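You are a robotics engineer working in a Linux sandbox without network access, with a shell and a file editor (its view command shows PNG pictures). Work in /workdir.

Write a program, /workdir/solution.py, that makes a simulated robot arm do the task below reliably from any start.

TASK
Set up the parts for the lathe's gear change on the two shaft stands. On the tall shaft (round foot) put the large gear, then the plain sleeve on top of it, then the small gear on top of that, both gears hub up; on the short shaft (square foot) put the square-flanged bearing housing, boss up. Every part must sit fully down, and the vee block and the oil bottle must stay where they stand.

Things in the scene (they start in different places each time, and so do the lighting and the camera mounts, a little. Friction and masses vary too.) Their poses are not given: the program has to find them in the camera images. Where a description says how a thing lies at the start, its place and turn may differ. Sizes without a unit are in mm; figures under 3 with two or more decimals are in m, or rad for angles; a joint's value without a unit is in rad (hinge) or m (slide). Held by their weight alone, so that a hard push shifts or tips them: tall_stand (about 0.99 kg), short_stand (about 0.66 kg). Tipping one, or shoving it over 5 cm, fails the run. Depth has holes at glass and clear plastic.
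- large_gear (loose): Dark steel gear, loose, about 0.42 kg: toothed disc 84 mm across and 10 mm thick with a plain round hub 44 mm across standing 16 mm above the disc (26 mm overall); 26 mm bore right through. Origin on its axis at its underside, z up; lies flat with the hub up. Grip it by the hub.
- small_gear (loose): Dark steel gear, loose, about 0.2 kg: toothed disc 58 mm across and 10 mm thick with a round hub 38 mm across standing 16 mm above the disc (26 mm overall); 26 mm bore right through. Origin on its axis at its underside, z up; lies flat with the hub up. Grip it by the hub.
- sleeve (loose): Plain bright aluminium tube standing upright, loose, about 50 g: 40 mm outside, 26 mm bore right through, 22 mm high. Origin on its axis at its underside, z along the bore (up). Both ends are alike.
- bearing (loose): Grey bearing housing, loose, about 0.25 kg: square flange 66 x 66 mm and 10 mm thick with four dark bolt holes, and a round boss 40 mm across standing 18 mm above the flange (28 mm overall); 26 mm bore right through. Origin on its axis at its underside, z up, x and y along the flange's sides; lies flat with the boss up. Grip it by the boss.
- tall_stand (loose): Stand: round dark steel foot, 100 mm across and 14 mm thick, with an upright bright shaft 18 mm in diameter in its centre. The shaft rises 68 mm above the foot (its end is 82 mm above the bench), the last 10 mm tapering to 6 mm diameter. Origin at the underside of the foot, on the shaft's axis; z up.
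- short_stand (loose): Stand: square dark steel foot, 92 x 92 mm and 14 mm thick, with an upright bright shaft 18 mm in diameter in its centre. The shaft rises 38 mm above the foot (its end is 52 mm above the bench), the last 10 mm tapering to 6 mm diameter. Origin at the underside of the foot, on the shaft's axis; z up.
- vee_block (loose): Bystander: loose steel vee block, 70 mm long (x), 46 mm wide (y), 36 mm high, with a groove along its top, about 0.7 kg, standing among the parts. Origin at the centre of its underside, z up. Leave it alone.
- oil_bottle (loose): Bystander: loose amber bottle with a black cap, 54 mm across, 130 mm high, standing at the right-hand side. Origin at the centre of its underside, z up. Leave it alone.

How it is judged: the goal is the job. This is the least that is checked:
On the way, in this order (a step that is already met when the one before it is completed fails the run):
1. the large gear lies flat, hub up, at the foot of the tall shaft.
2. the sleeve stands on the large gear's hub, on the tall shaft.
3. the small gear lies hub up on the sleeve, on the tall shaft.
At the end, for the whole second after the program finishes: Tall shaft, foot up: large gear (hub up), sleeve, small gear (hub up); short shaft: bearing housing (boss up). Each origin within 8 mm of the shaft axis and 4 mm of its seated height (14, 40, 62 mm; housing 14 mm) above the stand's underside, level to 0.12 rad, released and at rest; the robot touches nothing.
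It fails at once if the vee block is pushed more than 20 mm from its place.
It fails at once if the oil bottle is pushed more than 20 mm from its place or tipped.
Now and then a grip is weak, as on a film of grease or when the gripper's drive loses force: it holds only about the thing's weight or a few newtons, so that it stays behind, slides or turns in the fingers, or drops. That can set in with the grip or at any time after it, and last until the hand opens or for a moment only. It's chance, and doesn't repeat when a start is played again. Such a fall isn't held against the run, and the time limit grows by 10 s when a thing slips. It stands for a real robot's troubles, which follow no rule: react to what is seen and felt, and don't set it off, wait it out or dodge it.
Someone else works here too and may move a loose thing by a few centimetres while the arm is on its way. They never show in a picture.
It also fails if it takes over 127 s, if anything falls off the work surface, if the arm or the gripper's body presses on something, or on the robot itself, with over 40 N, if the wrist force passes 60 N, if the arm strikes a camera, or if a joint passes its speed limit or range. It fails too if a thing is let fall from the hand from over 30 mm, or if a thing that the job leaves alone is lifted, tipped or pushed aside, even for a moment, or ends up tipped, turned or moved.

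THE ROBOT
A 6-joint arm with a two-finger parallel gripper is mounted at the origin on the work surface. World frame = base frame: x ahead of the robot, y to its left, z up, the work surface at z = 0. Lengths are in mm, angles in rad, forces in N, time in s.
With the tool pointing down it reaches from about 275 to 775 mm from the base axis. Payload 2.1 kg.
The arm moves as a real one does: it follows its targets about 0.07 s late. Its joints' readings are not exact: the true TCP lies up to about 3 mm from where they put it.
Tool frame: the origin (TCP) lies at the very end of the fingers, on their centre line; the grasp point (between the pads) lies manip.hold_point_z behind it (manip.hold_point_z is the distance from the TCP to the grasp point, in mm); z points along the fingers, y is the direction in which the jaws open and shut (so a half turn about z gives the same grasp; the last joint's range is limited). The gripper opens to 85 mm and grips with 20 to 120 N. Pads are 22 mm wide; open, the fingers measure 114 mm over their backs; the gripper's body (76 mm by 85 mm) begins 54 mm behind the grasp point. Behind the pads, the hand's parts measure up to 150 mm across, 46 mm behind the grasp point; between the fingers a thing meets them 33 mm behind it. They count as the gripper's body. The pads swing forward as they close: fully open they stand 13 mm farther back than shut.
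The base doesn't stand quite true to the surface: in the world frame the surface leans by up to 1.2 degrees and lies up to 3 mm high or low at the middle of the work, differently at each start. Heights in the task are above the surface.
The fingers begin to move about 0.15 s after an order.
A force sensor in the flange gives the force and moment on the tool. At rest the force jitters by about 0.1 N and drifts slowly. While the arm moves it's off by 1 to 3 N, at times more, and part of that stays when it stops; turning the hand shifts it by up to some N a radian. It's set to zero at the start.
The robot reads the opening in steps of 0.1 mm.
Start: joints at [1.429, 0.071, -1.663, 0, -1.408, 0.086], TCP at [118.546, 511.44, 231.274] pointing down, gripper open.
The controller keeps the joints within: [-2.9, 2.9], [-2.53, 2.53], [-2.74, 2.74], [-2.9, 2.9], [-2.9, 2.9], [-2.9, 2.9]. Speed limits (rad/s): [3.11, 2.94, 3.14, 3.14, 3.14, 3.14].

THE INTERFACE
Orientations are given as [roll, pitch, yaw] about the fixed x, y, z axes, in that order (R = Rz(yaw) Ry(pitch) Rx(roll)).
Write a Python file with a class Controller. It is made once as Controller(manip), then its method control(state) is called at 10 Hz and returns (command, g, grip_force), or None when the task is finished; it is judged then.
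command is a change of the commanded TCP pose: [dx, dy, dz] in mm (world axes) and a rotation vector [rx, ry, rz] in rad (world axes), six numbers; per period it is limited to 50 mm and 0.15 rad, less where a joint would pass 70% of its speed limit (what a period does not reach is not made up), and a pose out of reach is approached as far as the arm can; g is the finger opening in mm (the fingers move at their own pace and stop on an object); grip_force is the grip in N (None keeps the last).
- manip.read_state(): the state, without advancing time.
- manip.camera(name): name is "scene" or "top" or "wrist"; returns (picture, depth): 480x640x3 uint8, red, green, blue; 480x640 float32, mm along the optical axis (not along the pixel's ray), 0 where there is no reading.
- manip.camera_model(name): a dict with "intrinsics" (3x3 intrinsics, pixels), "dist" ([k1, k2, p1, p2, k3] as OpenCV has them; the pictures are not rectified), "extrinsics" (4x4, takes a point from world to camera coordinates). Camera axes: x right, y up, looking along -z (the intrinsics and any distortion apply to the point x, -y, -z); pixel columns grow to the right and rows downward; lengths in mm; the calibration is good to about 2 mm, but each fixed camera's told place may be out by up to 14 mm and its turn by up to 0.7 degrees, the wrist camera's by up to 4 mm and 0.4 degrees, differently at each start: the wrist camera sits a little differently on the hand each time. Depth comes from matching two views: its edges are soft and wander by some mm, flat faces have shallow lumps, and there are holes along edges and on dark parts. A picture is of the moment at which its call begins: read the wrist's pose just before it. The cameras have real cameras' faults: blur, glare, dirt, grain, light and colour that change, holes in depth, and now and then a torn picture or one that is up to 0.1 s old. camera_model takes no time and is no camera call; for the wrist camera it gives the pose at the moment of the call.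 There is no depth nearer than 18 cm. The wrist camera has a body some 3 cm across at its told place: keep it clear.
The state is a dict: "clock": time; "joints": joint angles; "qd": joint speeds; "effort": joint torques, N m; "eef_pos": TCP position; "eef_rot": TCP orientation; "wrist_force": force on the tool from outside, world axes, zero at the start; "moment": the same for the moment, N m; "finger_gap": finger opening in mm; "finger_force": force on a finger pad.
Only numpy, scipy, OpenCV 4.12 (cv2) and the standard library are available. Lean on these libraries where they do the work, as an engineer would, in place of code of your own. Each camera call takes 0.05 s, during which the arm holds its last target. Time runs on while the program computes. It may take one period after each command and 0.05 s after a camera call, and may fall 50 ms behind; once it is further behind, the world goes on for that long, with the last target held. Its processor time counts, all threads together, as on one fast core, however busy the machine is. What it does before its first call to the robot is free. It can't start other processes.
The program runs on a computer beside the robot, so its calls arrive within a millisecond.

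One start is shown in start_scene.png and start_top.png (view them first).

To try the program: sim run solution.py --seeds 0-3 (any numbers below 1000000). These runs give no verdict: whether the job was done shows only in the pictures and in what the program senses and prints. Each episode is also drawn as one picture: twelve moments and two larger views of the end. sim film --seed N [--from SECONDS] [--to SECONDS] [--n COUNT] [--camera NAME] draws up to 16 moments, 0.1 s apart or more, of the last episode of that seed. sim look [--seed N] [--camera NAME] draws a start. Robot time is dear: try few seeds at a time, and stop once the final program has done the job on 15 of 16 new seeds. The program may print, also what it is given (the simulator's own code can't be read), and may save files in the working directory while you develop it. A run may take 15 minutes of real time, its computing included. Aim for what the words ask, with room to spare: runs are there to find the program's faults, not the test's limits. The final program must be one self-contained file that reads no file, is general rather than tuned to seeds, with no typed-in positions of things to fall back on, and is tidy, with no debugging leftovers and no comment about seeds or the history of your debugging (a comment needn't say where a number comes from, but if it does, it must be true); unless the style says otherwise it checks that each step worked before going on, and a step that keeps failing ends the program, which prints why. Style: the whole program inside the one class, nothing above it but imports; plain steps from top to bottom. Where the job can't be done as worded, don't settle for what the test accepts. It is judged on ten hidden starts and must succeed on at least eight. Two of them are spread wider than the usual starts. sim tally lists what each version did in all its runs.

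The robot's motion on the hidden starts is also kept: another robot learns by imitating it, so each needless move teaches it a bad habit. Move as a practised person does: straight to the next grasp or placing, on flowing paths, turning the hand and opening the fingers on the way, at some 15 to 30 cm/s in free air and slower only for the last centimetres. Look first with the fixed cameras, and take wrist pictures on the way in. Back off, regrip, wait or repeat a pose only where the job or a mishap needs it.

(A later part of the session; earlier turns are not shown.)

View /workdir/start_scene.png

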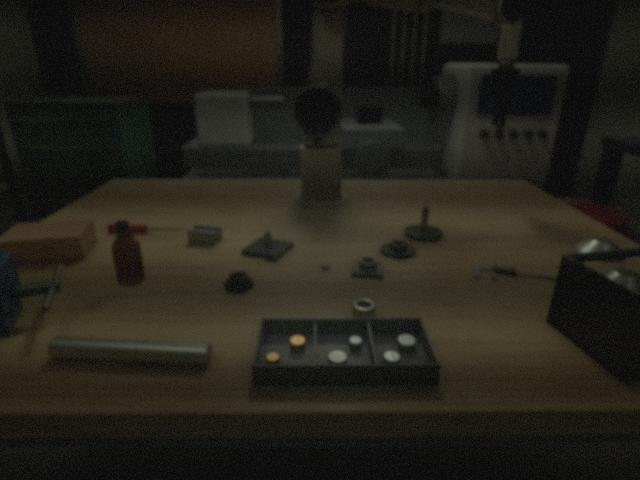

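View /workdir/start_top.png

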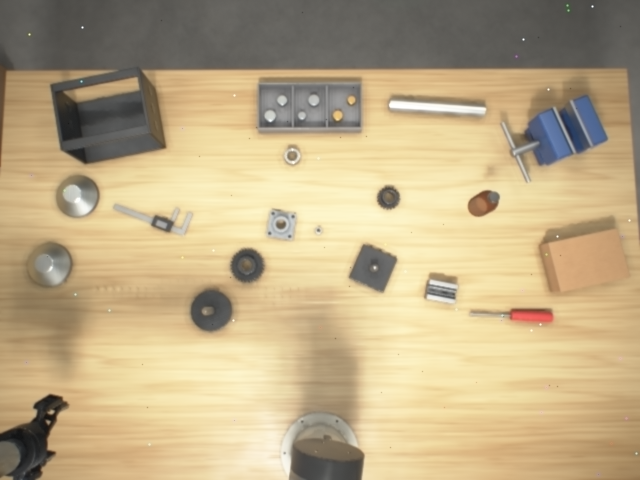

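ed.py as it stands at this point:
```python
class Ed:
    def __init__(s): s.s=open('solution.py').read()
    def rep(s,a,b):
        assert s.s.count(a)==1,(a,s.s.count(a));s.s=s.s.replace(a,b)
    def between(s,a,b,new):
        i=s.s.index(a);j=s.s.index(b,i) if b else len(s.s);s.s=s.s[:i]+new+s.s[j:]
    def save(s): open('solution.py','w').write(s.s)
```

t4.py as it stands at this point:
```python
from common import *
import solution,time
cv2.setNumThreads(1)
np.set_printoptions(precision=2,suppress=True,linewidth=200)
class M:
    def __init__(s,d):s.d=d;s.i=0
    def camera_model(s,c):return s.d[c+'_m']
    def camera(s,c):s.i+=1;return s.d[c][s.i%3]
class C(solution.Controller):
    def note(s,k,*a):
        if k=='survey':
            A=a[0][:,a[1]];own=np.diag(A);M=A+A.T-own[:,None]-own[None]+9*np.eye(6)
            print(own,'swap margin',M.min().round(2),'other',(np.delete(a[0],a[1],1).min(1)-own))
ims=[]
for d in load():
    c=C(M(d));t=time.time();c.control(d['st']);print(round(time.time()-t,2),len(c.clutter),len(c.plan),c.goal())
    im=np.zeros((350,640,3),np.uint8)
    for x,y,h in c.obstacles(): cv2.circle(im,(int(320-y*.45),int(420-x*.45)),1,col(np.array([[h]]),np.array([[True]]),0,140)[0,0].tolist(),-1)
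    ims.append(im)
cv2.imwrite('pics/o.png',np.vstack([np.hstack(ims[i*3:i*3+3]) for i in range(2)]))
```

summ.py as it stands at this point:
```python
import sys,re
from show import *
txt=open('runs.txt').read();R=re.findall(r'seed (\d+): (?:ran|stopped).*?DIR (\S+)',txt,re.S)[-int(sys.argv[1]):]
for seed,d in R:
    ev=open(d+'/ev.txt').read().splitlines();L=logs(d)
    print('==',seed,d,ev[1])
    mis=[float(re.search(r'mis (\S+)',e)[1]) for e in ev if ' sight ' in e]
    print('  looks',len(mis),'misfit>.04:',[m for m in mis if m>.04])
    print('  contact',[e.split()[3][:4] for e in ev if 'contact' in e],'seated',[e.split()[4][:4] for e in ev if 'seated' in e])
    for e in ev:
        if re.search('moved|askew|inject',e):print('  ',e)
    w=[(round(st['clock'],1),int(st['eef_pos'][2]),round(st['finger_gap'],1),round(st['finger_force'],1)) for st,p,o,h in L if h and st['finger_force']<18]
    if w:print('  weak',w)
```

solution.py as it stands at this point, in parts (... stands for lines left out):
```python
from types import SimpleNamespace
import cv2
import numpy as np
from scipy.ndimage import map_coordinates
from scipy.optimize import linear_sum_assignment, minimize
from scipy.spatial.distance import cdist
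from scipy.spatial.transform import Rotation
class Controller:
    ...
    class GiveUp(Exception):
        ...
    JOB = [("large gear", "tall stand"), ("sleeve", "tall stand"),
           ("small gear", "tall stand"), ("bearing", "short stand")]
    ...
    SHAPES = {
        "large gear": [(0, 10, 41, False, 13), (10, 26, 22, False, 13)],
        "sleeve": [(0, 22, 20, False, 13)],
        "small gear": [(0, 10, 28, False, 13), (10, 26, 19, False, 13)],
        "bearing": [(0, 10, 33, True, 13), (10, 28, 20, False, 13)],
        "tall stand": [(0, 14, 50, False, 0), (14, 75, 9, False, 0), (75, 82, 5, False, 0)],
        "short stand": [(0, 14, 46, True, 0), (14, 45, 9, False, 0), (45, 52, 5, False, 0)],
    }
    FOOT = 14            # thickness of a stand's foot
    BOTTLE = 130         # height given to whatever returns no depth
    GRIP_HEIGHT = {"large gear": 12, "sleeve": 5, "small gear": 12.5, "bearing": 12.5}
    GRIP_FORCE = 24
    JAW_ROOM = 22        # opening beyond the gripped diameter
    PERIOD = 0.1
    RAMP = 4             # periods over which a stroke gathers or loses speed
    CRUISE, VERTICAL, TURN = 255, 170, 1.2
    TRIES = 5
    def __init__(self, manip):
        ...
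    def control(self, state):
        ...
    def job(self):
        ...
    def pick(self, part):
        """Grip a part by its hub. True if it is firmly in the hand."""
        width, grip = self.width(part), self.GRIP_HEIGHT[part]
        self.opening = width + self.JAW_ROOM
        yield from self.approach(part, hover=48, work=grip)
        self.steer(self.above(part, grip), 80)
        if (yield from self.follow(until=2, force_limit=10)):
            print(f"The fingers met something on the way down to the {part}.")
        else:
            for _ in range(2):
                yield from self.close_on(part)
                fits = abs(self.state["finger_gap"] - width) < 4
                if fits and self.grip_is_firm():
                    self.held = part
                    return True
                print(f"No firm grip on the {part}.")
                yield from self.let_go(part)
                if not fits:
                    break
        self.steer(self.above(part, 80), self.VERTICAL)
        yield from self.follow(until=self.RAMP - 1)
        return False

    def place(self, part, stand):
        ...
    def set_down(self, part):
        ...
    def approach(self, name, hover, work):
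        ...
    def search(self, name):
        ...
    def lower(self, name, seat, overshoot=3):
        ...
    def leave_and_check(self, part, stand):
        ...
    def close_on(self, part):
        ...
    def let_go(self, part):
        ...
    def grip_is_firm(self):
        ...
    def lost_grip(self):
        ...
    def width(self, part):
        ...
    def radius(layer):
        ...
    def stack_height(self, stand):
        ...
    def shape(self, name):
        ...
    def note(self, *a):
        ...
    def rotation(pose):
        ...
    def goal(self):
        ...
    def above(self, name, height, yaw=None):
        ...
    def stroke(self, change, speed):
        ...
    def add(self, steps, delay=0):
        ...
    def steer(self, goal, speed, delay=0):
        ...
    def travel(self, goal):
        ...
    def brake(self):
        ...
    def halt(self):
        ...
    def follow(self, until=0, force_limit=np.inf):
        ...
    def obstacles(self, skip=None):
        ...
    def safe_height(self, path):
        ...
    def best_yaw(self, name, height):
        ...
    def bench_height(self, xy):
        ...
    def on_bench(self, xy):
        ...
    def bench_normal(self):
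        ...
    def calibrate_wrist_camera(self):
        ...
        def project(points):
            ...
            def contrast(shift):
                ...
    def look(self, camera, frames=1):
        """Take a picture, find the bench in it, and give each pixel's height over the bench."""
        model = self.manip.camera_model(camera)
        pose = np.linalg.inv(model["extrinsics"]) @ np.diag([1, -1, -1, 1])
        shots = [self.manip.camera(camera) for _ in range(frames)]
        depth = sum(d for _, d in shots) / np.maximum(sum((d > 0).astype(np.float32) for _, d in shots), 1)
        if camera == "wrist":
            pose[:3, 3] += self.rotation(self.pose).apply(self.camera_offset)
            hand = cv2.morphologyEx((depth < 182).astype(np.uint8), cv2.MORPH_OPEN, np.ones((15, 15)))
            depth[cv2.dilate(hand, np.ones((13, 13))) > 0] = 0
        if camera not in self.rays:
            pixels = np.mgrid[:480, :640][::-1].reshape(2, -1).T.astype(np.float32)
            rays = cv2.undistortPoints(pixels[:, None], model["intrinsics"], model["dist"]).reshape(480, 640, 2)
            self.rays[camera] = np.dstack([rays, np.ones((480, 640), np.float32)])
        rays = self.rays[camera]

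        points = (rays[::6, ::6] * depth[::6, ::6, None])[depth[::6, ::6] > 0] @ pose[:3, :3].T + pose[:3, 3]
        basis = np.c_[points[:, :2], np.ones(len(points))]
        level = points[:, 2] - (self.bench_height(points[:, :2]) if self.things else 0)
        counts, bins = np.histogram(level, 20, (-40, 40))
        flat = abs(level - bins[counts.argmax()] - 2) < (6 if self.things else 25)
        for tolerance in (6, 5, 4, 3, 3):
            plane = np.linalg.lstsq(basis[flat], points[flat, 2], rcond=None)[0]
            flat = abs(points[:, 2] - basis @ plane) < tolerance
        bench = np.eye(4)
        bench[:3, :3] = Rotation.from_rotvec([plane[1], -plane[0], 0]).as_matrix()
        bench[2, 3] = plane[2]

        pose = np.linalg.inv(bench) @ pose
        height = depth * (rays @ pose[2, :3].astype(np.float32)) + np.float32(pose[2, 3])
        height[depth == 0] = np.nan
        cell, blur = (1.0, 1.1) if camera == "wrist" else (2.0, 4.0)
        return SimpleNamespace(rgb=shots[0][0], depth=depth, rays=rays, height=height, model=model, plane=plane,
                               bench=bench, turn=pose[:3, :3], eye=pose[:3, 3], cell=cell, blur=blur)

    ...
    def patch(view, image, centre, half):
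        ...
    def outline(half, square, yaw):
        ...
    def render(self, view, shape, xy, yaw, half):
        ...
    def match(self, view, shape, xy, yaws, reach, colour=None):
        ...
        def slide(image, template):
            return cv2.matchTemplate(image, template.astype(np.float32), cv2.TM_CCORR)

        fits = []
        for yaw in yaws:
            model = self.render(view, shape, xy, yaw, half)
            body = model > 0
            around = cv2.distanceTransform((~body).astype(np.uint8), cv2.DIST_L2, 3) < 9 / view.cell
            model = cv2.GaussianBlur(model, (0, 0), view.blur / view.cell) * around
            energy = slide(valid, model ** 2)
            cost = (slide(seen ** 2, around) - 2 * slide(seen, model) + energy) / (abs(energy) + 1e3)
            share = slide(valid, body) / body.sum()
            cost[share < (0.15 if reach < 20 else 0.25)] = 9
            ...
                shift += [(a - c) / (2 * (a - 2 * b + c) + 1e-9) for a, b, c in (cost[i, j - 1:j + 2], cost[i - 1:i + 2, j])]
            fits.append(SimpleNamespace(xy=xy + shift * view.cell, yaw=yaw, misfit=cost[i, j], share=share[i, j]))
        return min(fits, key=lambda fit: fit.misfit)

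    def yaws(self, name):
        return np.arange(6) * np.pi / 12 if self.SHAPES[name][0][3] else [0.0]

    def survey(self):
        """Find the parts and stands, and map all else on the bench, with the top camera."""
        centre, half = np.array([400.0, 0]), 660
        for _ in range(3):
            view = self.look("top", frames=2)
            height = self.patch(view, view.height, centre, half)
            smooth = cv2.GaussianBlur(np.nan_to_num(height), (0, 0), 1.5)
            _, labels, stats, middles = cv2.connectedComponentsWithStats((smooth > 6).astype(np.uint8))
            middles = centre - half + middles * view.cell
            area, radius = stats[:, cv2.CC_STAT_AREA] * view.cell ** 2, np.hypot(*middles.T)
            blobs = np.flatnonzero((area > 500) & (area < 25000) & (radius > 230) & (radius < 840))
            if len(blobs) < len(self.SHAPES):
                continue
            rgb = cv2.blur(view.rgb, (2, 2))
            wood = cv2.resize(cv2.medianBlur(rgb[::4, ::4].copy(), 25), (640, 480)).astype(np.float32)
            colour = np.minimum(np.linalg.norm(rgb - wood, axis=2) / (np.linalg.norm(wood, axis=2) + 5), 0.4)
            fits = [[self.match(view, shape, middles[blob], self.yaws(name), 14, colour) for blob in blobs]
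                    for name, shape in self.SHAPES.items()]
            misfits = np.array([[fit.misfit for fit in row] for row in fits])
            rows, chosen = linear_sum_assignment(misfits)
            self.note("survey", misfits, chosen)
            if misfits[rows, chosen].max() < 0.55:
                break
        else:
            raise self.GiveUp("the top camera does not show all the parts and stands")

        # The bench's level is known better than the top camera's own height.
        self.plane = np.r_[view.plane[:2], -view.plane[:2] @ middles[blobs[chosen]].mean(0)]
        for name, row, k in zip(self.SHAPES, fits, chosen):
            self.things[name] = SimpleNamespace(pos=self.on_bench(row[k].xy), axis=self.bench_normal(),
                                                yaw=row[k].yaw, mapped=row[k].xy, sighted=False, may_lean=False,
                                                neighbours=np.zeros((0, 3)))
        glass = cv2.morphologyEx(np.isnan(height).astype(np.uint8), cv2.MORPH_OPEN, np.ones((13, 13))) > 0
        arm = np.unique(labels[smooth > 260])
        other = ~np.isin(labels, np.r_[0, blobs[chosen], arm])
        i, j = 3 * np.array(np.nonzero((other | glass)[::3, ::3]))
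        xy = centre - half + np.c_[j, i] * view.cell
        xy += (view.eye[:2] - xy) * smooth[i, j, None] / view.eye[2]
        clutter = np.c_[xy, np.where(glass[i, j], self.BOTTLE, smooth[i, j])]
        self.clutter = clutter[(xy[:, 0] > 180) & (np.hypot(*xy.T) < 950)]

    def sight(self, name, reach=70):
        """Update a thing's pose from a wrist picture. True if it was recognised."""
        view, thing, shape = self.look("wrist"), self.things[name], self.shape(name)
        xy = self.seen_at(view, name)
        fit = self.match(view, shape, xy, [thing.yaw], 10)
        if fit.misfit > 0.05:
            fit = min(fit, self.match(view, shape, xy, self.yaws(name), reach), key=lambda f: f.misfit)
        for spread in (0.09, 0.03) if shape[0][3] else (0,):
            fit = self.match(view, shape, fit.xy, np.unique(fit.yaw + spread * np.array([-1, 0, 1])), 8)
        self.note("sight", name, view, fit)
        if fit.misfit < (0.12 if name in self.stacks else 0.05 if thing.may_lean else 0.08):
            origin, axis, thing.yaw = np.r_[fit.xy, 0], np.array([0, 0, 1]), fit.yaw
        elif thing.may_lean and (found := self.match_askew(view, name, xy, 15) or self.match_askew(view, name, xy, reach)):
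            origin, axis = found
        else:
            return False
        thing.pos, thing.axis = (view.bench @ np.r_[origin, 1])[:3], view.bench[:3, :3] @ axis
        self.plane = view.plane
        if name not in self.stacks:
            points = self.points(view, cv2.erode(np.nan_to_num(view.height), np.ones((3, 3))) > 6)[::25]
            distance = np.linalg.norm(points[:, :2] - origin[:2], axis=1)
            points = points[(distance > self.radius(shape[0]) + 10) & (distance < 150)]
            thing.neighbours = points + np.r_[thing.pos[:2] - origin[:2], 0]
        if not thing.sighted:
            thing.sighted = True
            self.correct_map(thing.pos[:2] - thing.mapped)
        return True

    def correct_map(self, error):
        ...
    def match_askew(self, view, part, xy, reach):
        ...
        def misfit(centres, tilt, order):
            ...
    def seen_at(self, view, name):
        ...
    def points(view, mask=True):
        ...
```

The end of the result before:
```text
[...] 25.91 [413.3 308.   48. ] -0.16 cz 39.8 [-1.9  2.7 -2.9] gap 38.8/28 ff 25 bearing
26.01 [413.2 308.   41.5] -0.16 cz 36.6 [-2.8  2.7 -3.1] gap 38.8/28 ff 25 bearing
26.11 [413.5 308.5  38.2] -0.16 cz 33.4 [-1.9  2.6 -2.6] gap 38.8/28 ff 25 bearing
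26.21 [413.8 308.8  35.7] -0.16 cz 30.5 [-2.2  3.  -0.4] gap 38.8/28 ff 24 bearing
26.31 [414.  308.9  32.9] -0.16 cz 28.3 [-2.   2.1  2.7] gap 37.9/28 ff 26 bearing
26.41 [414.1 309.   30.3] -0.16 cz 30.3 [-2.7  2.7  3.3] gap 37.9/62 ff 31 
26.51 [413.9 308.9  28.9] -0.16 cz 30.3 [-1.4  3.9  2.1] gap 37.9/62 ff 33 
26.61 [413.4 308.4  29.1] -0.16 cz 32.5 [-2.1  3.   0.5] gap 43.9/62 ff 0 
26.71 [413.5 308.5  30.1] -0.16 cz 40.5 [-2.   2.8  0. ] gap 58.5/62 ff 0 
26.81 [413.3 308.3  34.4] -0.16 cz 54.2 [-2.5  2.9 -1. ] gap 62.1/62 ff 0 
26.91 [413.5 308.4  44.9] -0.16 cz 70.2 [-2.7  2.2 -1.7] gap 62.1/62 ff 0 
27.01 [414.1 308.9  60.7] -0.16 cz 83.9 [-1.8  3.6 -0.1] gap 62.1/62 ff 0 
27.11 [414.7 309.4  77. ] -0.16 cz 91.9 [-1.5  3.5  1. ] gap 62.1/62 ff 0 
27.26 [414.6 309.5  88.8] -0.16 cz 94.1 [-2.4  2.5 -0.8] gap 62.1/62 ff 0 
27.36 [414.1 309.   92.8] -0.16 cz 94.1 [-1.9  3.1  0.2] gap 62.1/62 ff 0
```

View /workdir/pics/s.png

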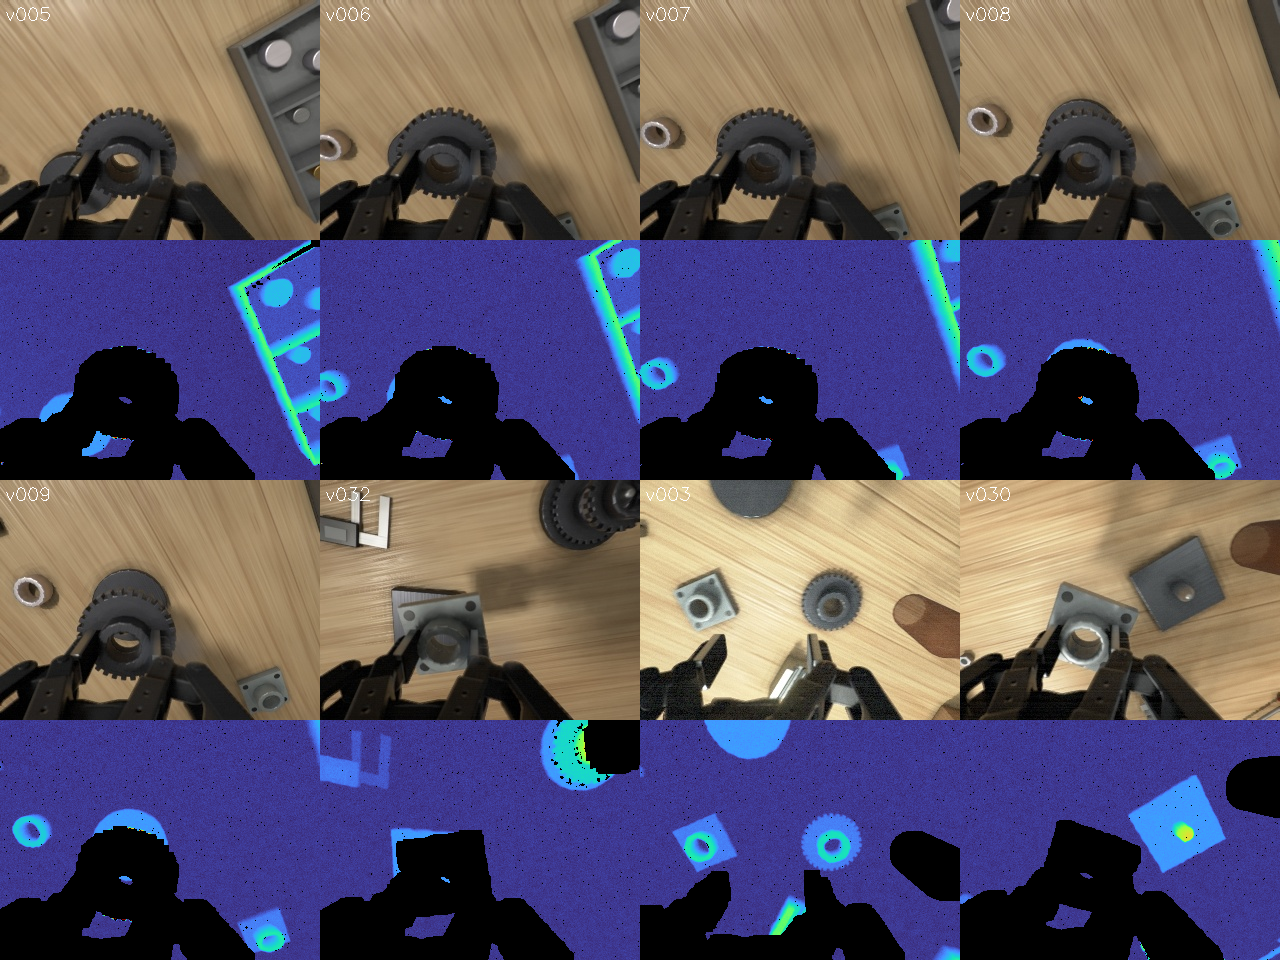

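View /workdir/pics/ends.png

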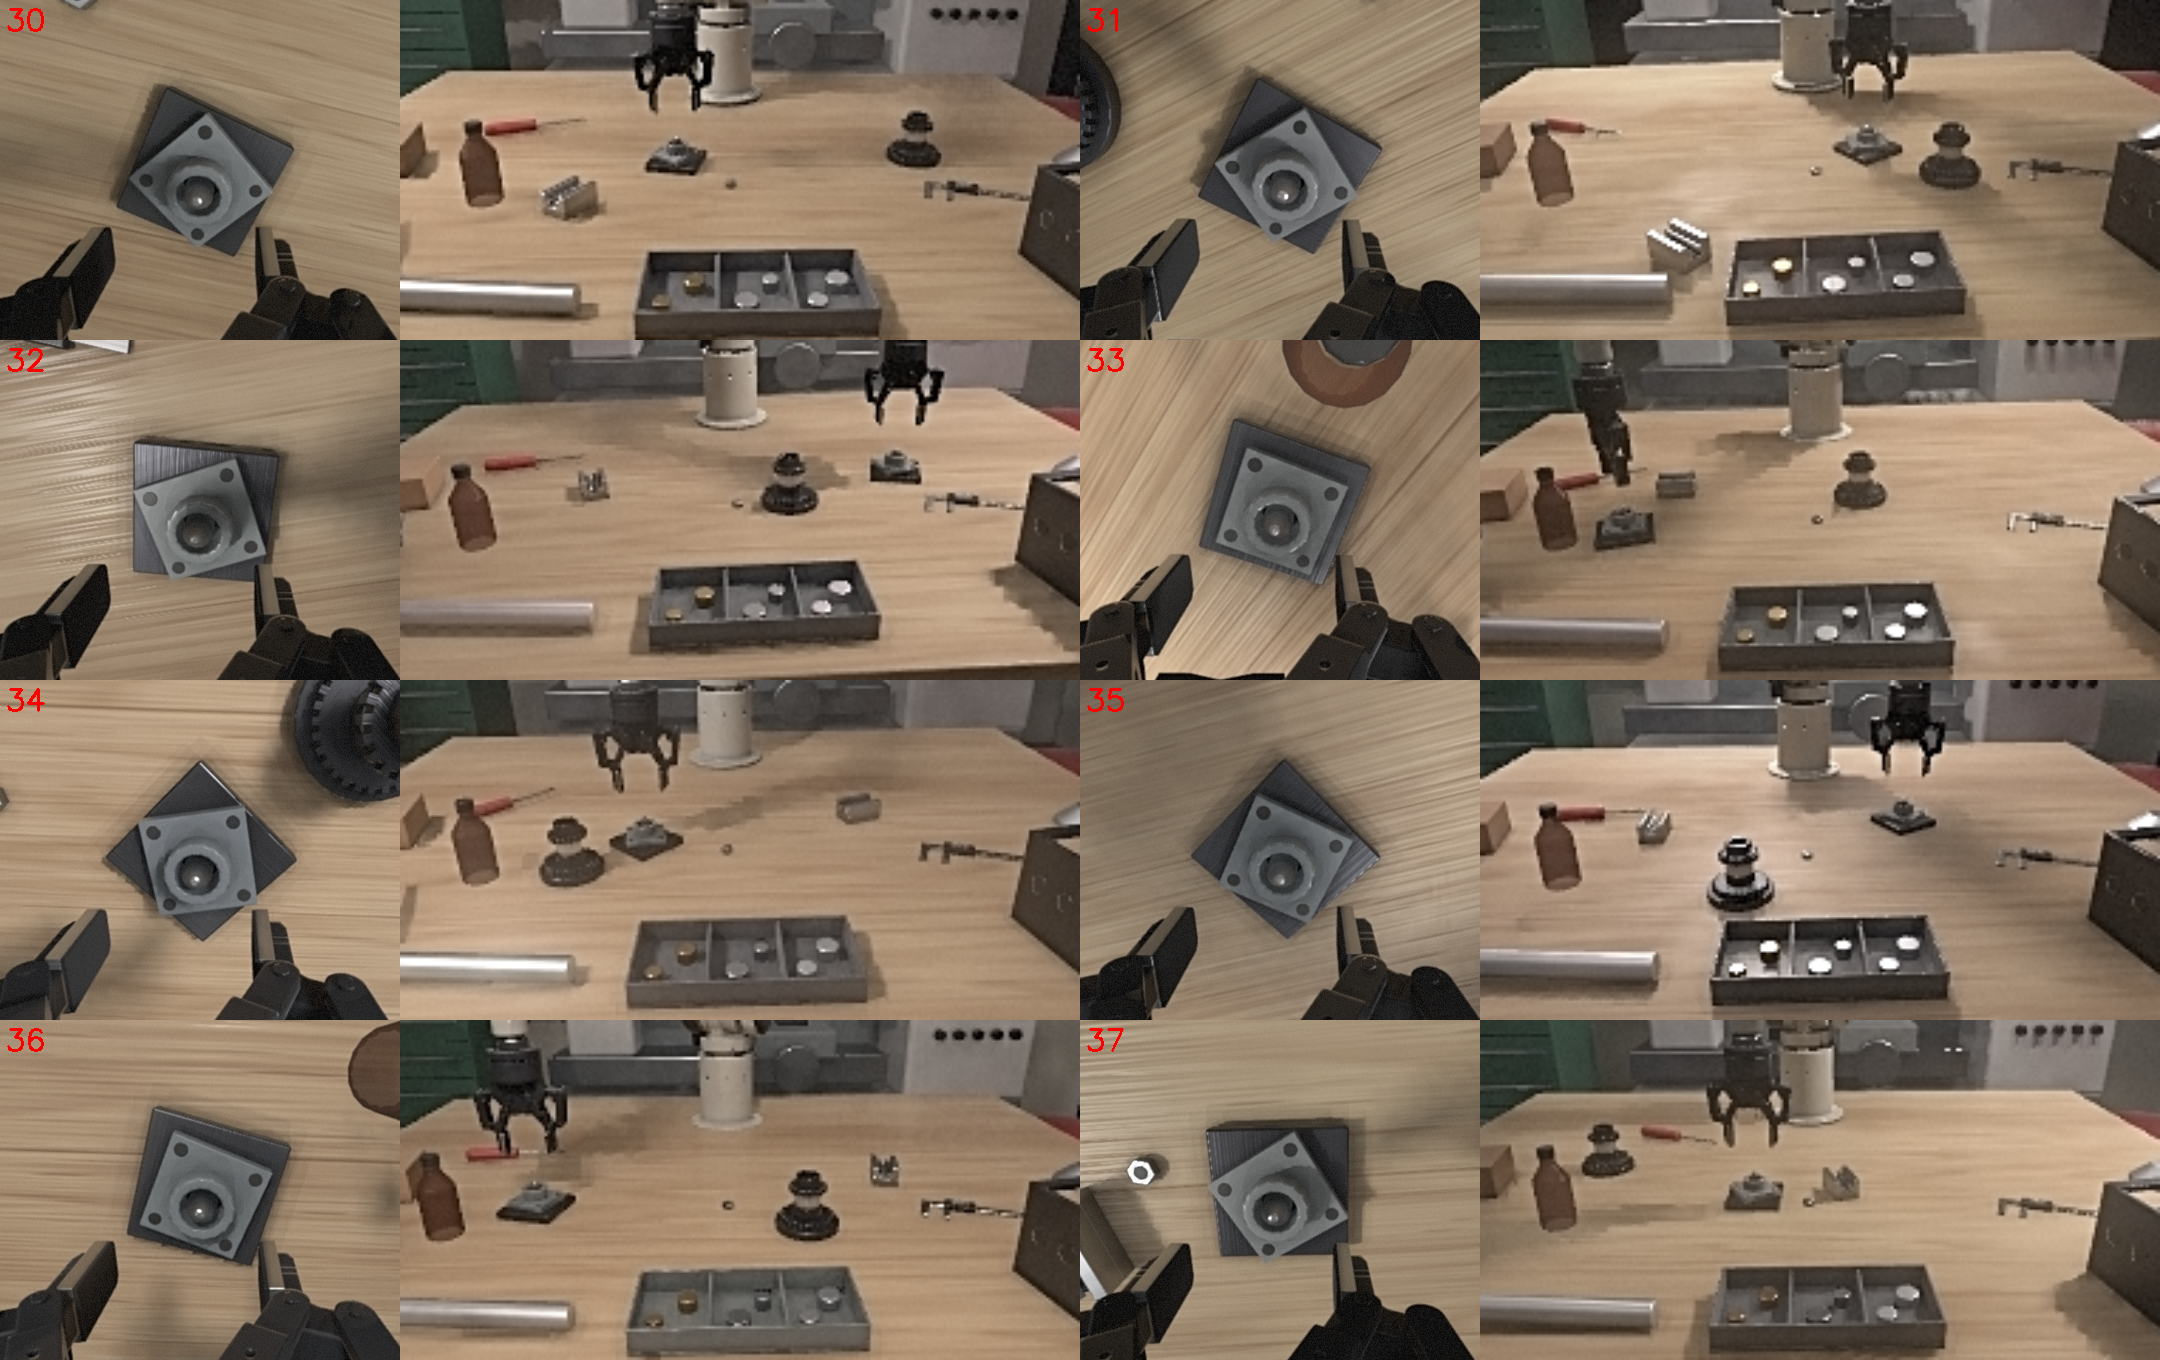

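```bash
cd /workdir; python3 - <<'E'
from ed import *
e=Ed()
e.rep("""            hand = cv2.morphologyEx((depth < 182).astype(np.uint8), cv2.MORPH_OPEN, np.ones((15, 15)))
            depth[cv2.dilate(hand, np.ones((13, 13))) > 0] = 0
""","""            # The hand and its load are too near for depth, and readings along their edges are false.
            blind = (depth < 182).astype(np.uint8)
            _, labels, stats, _ = cv2.connectedComponentsWithStats(blind)
            hand = blind * (stats[:, cv2.CC_STAT_AREA] > 1500)[labels]
            depth[cv2.dilate(hand, np.ones((11, 11))) > 0] = 0
""")
e.rep("force_limit=10)","force_limit=12)")
e.rep("cost[share < (0.15 if reach < 20 else 0.25)] = 9","cost[share < (0.12 if reach < 20 else 0.25)] = 9")
e.rep("        if fit.misfit < (0.12 if","        if fit.share > 0.16 and fit.misfit < (0.12 if")
e.between("    def survey(self):","    def sight(",'''    def survey(self):
        """Find the parts and stands, and map all else on the bench, with the top camera."""
        centre, half = np.array([400.0, 0]), 660
        for _ in range(3):
            view = self.look("top", frames=2)
            height = self.patch(view, view.height, centre, half)
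            grid = centre - half + np.indices(height.shape)[::-1].transpose(1, 2, 0) * view.cell
            humps = cv2.GaussianBlur(np.nan_to_num(height), (0, 0), 13 / view.cell)
            spots = grid[(humps == cv2.dilate(humps, np.ones((13, 13)))) & (humps > 3) & (humps < 45)]
            spots = spots[abs(np.hypot(*spots.T) - 520) < 290]
            if len(spots) < len(self.SHAPES):
                continue
            rgb = cv2.blur(view.rgb, (2, 2))
            wood = cv2.resize(cv2.medianBlur(rgb[::4, ::4].copy(), 25), (640, 480)).astype(np.float32)
            colour = np.minimum(np.linalg.norm(rgb - wood, axis=2) / (np.linalg.norm(wood, axis=2) + 5), 0.4)
            fits = [[self.match(view, shape, spot, self.yaws(name), 18, colour) for spot in spots]
                    for name, shape in self.SHAPES.items()]
            rows, chosen = linear_sum_assignment([[fit.misfit for fit in row] for row in fits])
            self.note("survey", np.array([[fit.misfit for fit in row] for row in fits]), chosen)
            found = {name: row[k] for name, row, k in zip(self.SHAPES, fits, chosen)}
            if all(fit.misfit < 0.55 for fit in found.values()):
                break
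        else:
            raise self.GiveUp("the top camera does not show all the parts and stands")

        # The bench's level in the middle of the work is known better than this camera's own height.
        self.plane = np.r_[view.plane[:2], -view.plane[:2] @ spots[chosen].mean(0)]
        for name, fit in found.items():
            self.things[name] = SimpleNamespace(
                pos=self.on_bench(fit.xy), axis=self.bench_normal(), yaw=fit.yaw, mapped=fit.xy,
                sighted=False, may_lean=False, neighbours=np.zeros((0, 3)))

        smooth = cv2.GaussianBlur(np.nan_to_num(height), (0, 0), 1.5)
        _, labels = cv2.connectedComponents((smooth > 6).astype(np.uint8))
        solid = (labels > 0) & ~np.isin(labels, labels[smooth > 260])  # only the robot is that tall
        glass = cv2.morphologyEx(np.isnan(height).astype(np.uint8), cv2.MORPH_OPEN, np.ones((13, 13))) > 0
        feet = grid + (view.eye[:2] - grid) * smooth[..., None] / view.eye[2]
        points = np.dstack([feet, np.where(glass, self.BOTTLE, smooth)])[::3, ::3][(solid | glass)[::3, ::3]]
        keep = (points[:, 0] > 180) & (np.hypot(points[:, 0], points[:, 1]) < 950)
        for name, fit in found.items():
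            keep &= np.linalg.norm(points[:, :2] - fit.xy, axis=1) > self.radius(self.SHAPES[name][0]) + 10
        self.clutter = points[keep]

''')
e.rep("rows, chosen = linear","_, chosen = linear")
e.save()
E
python3 t4.py
cat > inject.py <<'E'

Dev = Controller
class Controller(Dev):
    def control(s, st):
        if not hasattr(s,'done'): s.done=set(); s.k=0; s.blocked=set()
        if s.k>0:
            st=dict(st,finger_gap=s.w-(12 if s.k==1 else 1),finger_force=0.)
        r=super().control(st)
        if r is None: return r
        if s.k>0:
            s.k-=1; return r[0],max(r[1],s.w+4),r[2]
        if s.held in ('sleeve','small gear') and s.held not in s.done and len(s.plan):
            d=np.linalg.norm(st['eef_pos'][:2]-s.goal()[:2])
            if d>150 and st['eef_pos'][2]>70:
                s.done.add(s.held); s.k=3; s.w=s.width(s.held); s.out('inject',s.held,d,st['eef_pos']); return r[0],s.w+4,r[2]
        return r
    def lower(s,name,seat,overshoot=3):
        if name in s.stacks and s.held in('large gear','bearing') and s.held not in s.blocked:
            s.blocked.add(s.held); s.things[name].pos=s.things[name].pos+[16 if s.held=='bearing' else 7,0,0]; s.out('inject offset',s.held)
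            s.steer(s.above(name,s.SHAPES[name][-1][1]+27),100)
            yield from s.follow(until=2)
        return (yield from super().lower(name,seat,overshoot))
E
cat solution.py devtail.py inject.py > inj.py; sim run inj.py --seeds 22-23 | tee -a runs.txt; python3 summ.py 2
```

View /workdir/pics/o.png

```text
[0.12 0.24 0.11 0.1  0.05 0.07] swap margin 0.19 other [0.39 0.22 0.42 0.4  0.3  0.48]
0.93 3354 14 [336.96 385.54  54.86   0.01   0.02   1.34]
[0.11 0.23 0.14 0.16 0.06 0.07] swap margin 0.0 other [0.1  0.17 0.22 0.02 0.53 0.57]
0.76 3280 23 [428.66 154.24  50.12   0.01   0.     1.14]
[0.1  0.19 0.13 0.11 0.07 0.09] swap margin 0.2 other [0.48 0.27 0.45 0.48 0.28 0.42]
0.68 3244 16 [314.6  291.93  43.92  -0.    -0.02   1.34]
[0.08 0.21 0.16 0.14 0.05 0.05] swap margin 0.15 other [0.57 0.32 0.48 0.51 0.38 0.57]
0.64 3380 36 [ 516.07 -196.58   49.1    -0.      0.02    0.44]
[0.1  0.21 0.13 0.1  0.06 0.11] swap margin 0.06 other [0.59 0.23 0.41 0.53 0.3  0.46]
0.56 3120 32 [499.86 -91.58  45.17   0.02  -0.01   0.64]
[0.1  0.2  0.14 0.14 0.07 0.08] swap margin 0.14 other [0.45 0.4  0.52 0.42 0.33 0.48]
0.83 3309 32 [506.16 -78.52  46.75   0.02   0.     0.64]
[0.1  0.18 0.17 0.16 0.08 0.08] swap margin 0.09 other [0.38 0.21 0.28 0.31 0.29 0.48]
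0.7 3242 31 [626.2   72.17  51.18   0.02  -0.02   0.94]
[0.08 0.22 0.13 0.1  0.06 0.07] swap margin 0.13 other [0.48 0.29 0.42 0.5  0.33 0.47]
0.72 3285 36 [ 444.04 -233.82   50.03   -0.01    0.01    0.34]
[0.12 0.21 0.18 0.12 0.08 0.07] swap margin 0.16 other [0.45 0.3  0.41 0.46 0.28 0.46]
0.73 3243 34 [649.73 -25.56  46.88  -0.     0.01   0.74]
[0.1  0.21 0.11 0.15 0.05 0.07] swap margin 0.16 other [0.59 0.26 0.46 0.52 0.49 0.54]
0.67 3204 35 [ 512.72 -151.83   49.81   -0.01    0.01    0.54]
[0.11 0.21 0.16 0.12 0.07 0.06] swap margin 0.15 other [0.45 0.36 0.48 0.41 0.28 0.47]
0.7 3264 29 [668.53 204.33  49.28   0.02   0.02   1.14]
[0.07 0.3  0.1  0.18 0.04 0.07] swap margin 0.11 other [0.61 0.33 0.56 0.52 0.37 0.57]
0.67 3433 27 [501.7   87.51  46.67  -0.01  -0.     0.94]
seed 22: ran (42.12 s, 0.77 s of it while the program computed)
  peaks (forces smoothed over 0.04 s; joint_speed as a share of its limit): {'wrist_N': 24.63, 'joint_speed': 0.27}
  printed:
    DIR data/r72607235
    The sleeve slipped from the fingers.
    The bearing does not go down the shaft; setting it down to grip it afresh.
    The bearing slipped from the fingers.
    All four parts are seated.
seed 23: ran (47.28 s, 0.98 s of it while the program computed)
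  peaks (forces smoothed over 0.04 s; joint_speed as a share of its limit): {'wrist_N': 19.74, 'joint_speed': 0.27}; upsets: ['large_gear was moved 27 mm at 4.2 s']
  printed:
    DIR data/r72631589
    The sleeve slipped from the fingers.
    The small gear slipped from the fingers.
    The bearing slipped from the fingers.
    The bearing does not go down the shaft; setting it down to grip it afresh.
    All four parts are seated.
seed 22 drawn, picture: /workdir/pics/film_34_22.png
seed 23 drawn, picture: /workdir/pics/film_34_23.png
2 run
== 22 data/r72607235 0.00 survey [0.07 0.28 0.12 0.13 0.09 0.06]
  looks 42 misfit>.04: [0.284, 0.08, 0.088, 0.087]
  contact ['0.52', '-2.4', '0.42', '34.0', '4.44', '0.28'] seated ['0.77', '0.74', '0.73', '0.72']
   7.07 inject offset large gear
   13.42 inject sleeve 364.3213214662583 [399.29 229.18  82.96]
   13.82 askew 13 sleeve [462.93 184.97   6.59] [0.19 0.22 0.96] 0.11542881595596088 56
   13.97 askew 14 sleeve [460.46 185.89   0.78] [ 0.01 -0.    1.  ] 0.08218873565088929 54
   14.22 askew 15 sleeve [461.29 186.15   0.64] [0.01 0.01 1.  ] 0.09826697211263309 53
   14.47 askew 16 sleeve [461.01 186.44   0.7 ] [0.01 0.01 1.  ] 0.0924254540909066 49
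   30.67 inject offset bearing
  weak [(13.0, 17, 38.5, 17.3), (13.1, 33, 38.5, 16.8), (13.2, 50, 38.5, 16.8), (13.3, 67, 38.5, 16.8), (13.4, 82, 38.5, 16.8), (13.5, 95, 39, 0.0), (13.6, 101, 39, 0.0), (15.8, 6, 38.8, 10.0), (15.9, 16, 38.8, 6.3), (16.0, 33, 38.8, 6.2), (16.1, 50, 38.8, 6.2), (16.2, 66, 38.8, 6.2), (16.3, 82, 38.8, 6.2), (16.4, 95, 38.8, 6.2), (16.5, 101, 38.8, 6.2), (16.6, 102, 38.8, 6.2), (16.7, 101, 38.8, 6.2), (16.8, 101, 38.8, 6.2), (16.9, 101, 38.8, 6.2), (17.0, 101, 38.8, 6.2), (17.1, 101, 38.8, 6.2), (17.3, 99, 38.8, 6.2), (17.4, 102, 38.8, 6.2), (17.5, 99, 38.8, 6.2), (17.7, 98, 38.8, 6.2), (17.8, 97, 38.8, 6.2), (17.9, 97, 38.8, 6.2), (18.0, 98, 38.8, 6.2), (18.1, 98, 38.8, 6.2), (18.2, 97, 38.8, 6.2), (18.3, 94, 38.8, 6.2), (18.4, 91, 38.8, 6.2), (18.5, 88, 38.8, 6.2), (18.6, 85, 38.8, 6.2), (18.7, 83, 38.8, 6.2), (18.8, 80, 38.8, 6.2), (18.9, 78, 38.8, 6.2), (19.0, 75, 38.8, 6.2), (19.1, 73, 38.8, 6.2), (19.2, 70, 38.8, 6.2), (19.3, 68, 38.8, 6.2), (19.4, 65, 38.8, 6.2), (19.5, 63, 38.8, 6.2), (19.6, 60, 38.8, 6.2), (19.7, 58, 38.8, 6.2), (19.8, 55, 38.8, 6.2), (19.9, 53, 38.8, 6.2), (20.0, 50, 38.8, 6.2), (20.1, 48, 38.8, 6.2), (20.2, 45, 38.8, 6.2), (20.3, 43, 38.8, 6.2), (20.4, 40, 38.8, 6.5), (20.5, 39, 38.9, 6.2), (35.5, 24, 35.9, 0.0)]
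== 23 data/r72631589 0.00 survey [0.07 0.26 0.13 0.12 0.07 0.06]
  looks 49 misfit>.04: [0.049, 0.208]
  contact ['0.33', '0.23', '0.26', '33.6', '6.61', '0.19'] seated ['0.74', '0.65', '0.65', '0.74']
   9.38 inject offset large gear
   16.03 inject sleeve 446.1514633698536 [ 419.95 -108.99   84.98]
   25.43 inject small gear 234.6802446695384 [570.43 262.92  75.56]
   37.98 inject offset bearing
  weak [(16.1, 97, 39, 0.0), (16.2, 103, 39, 0.0), (25.5, 92, 37, 0.0), (25.6, 104, 37, 0.0), (34.3, 30, 37.0, 0.0)]
```

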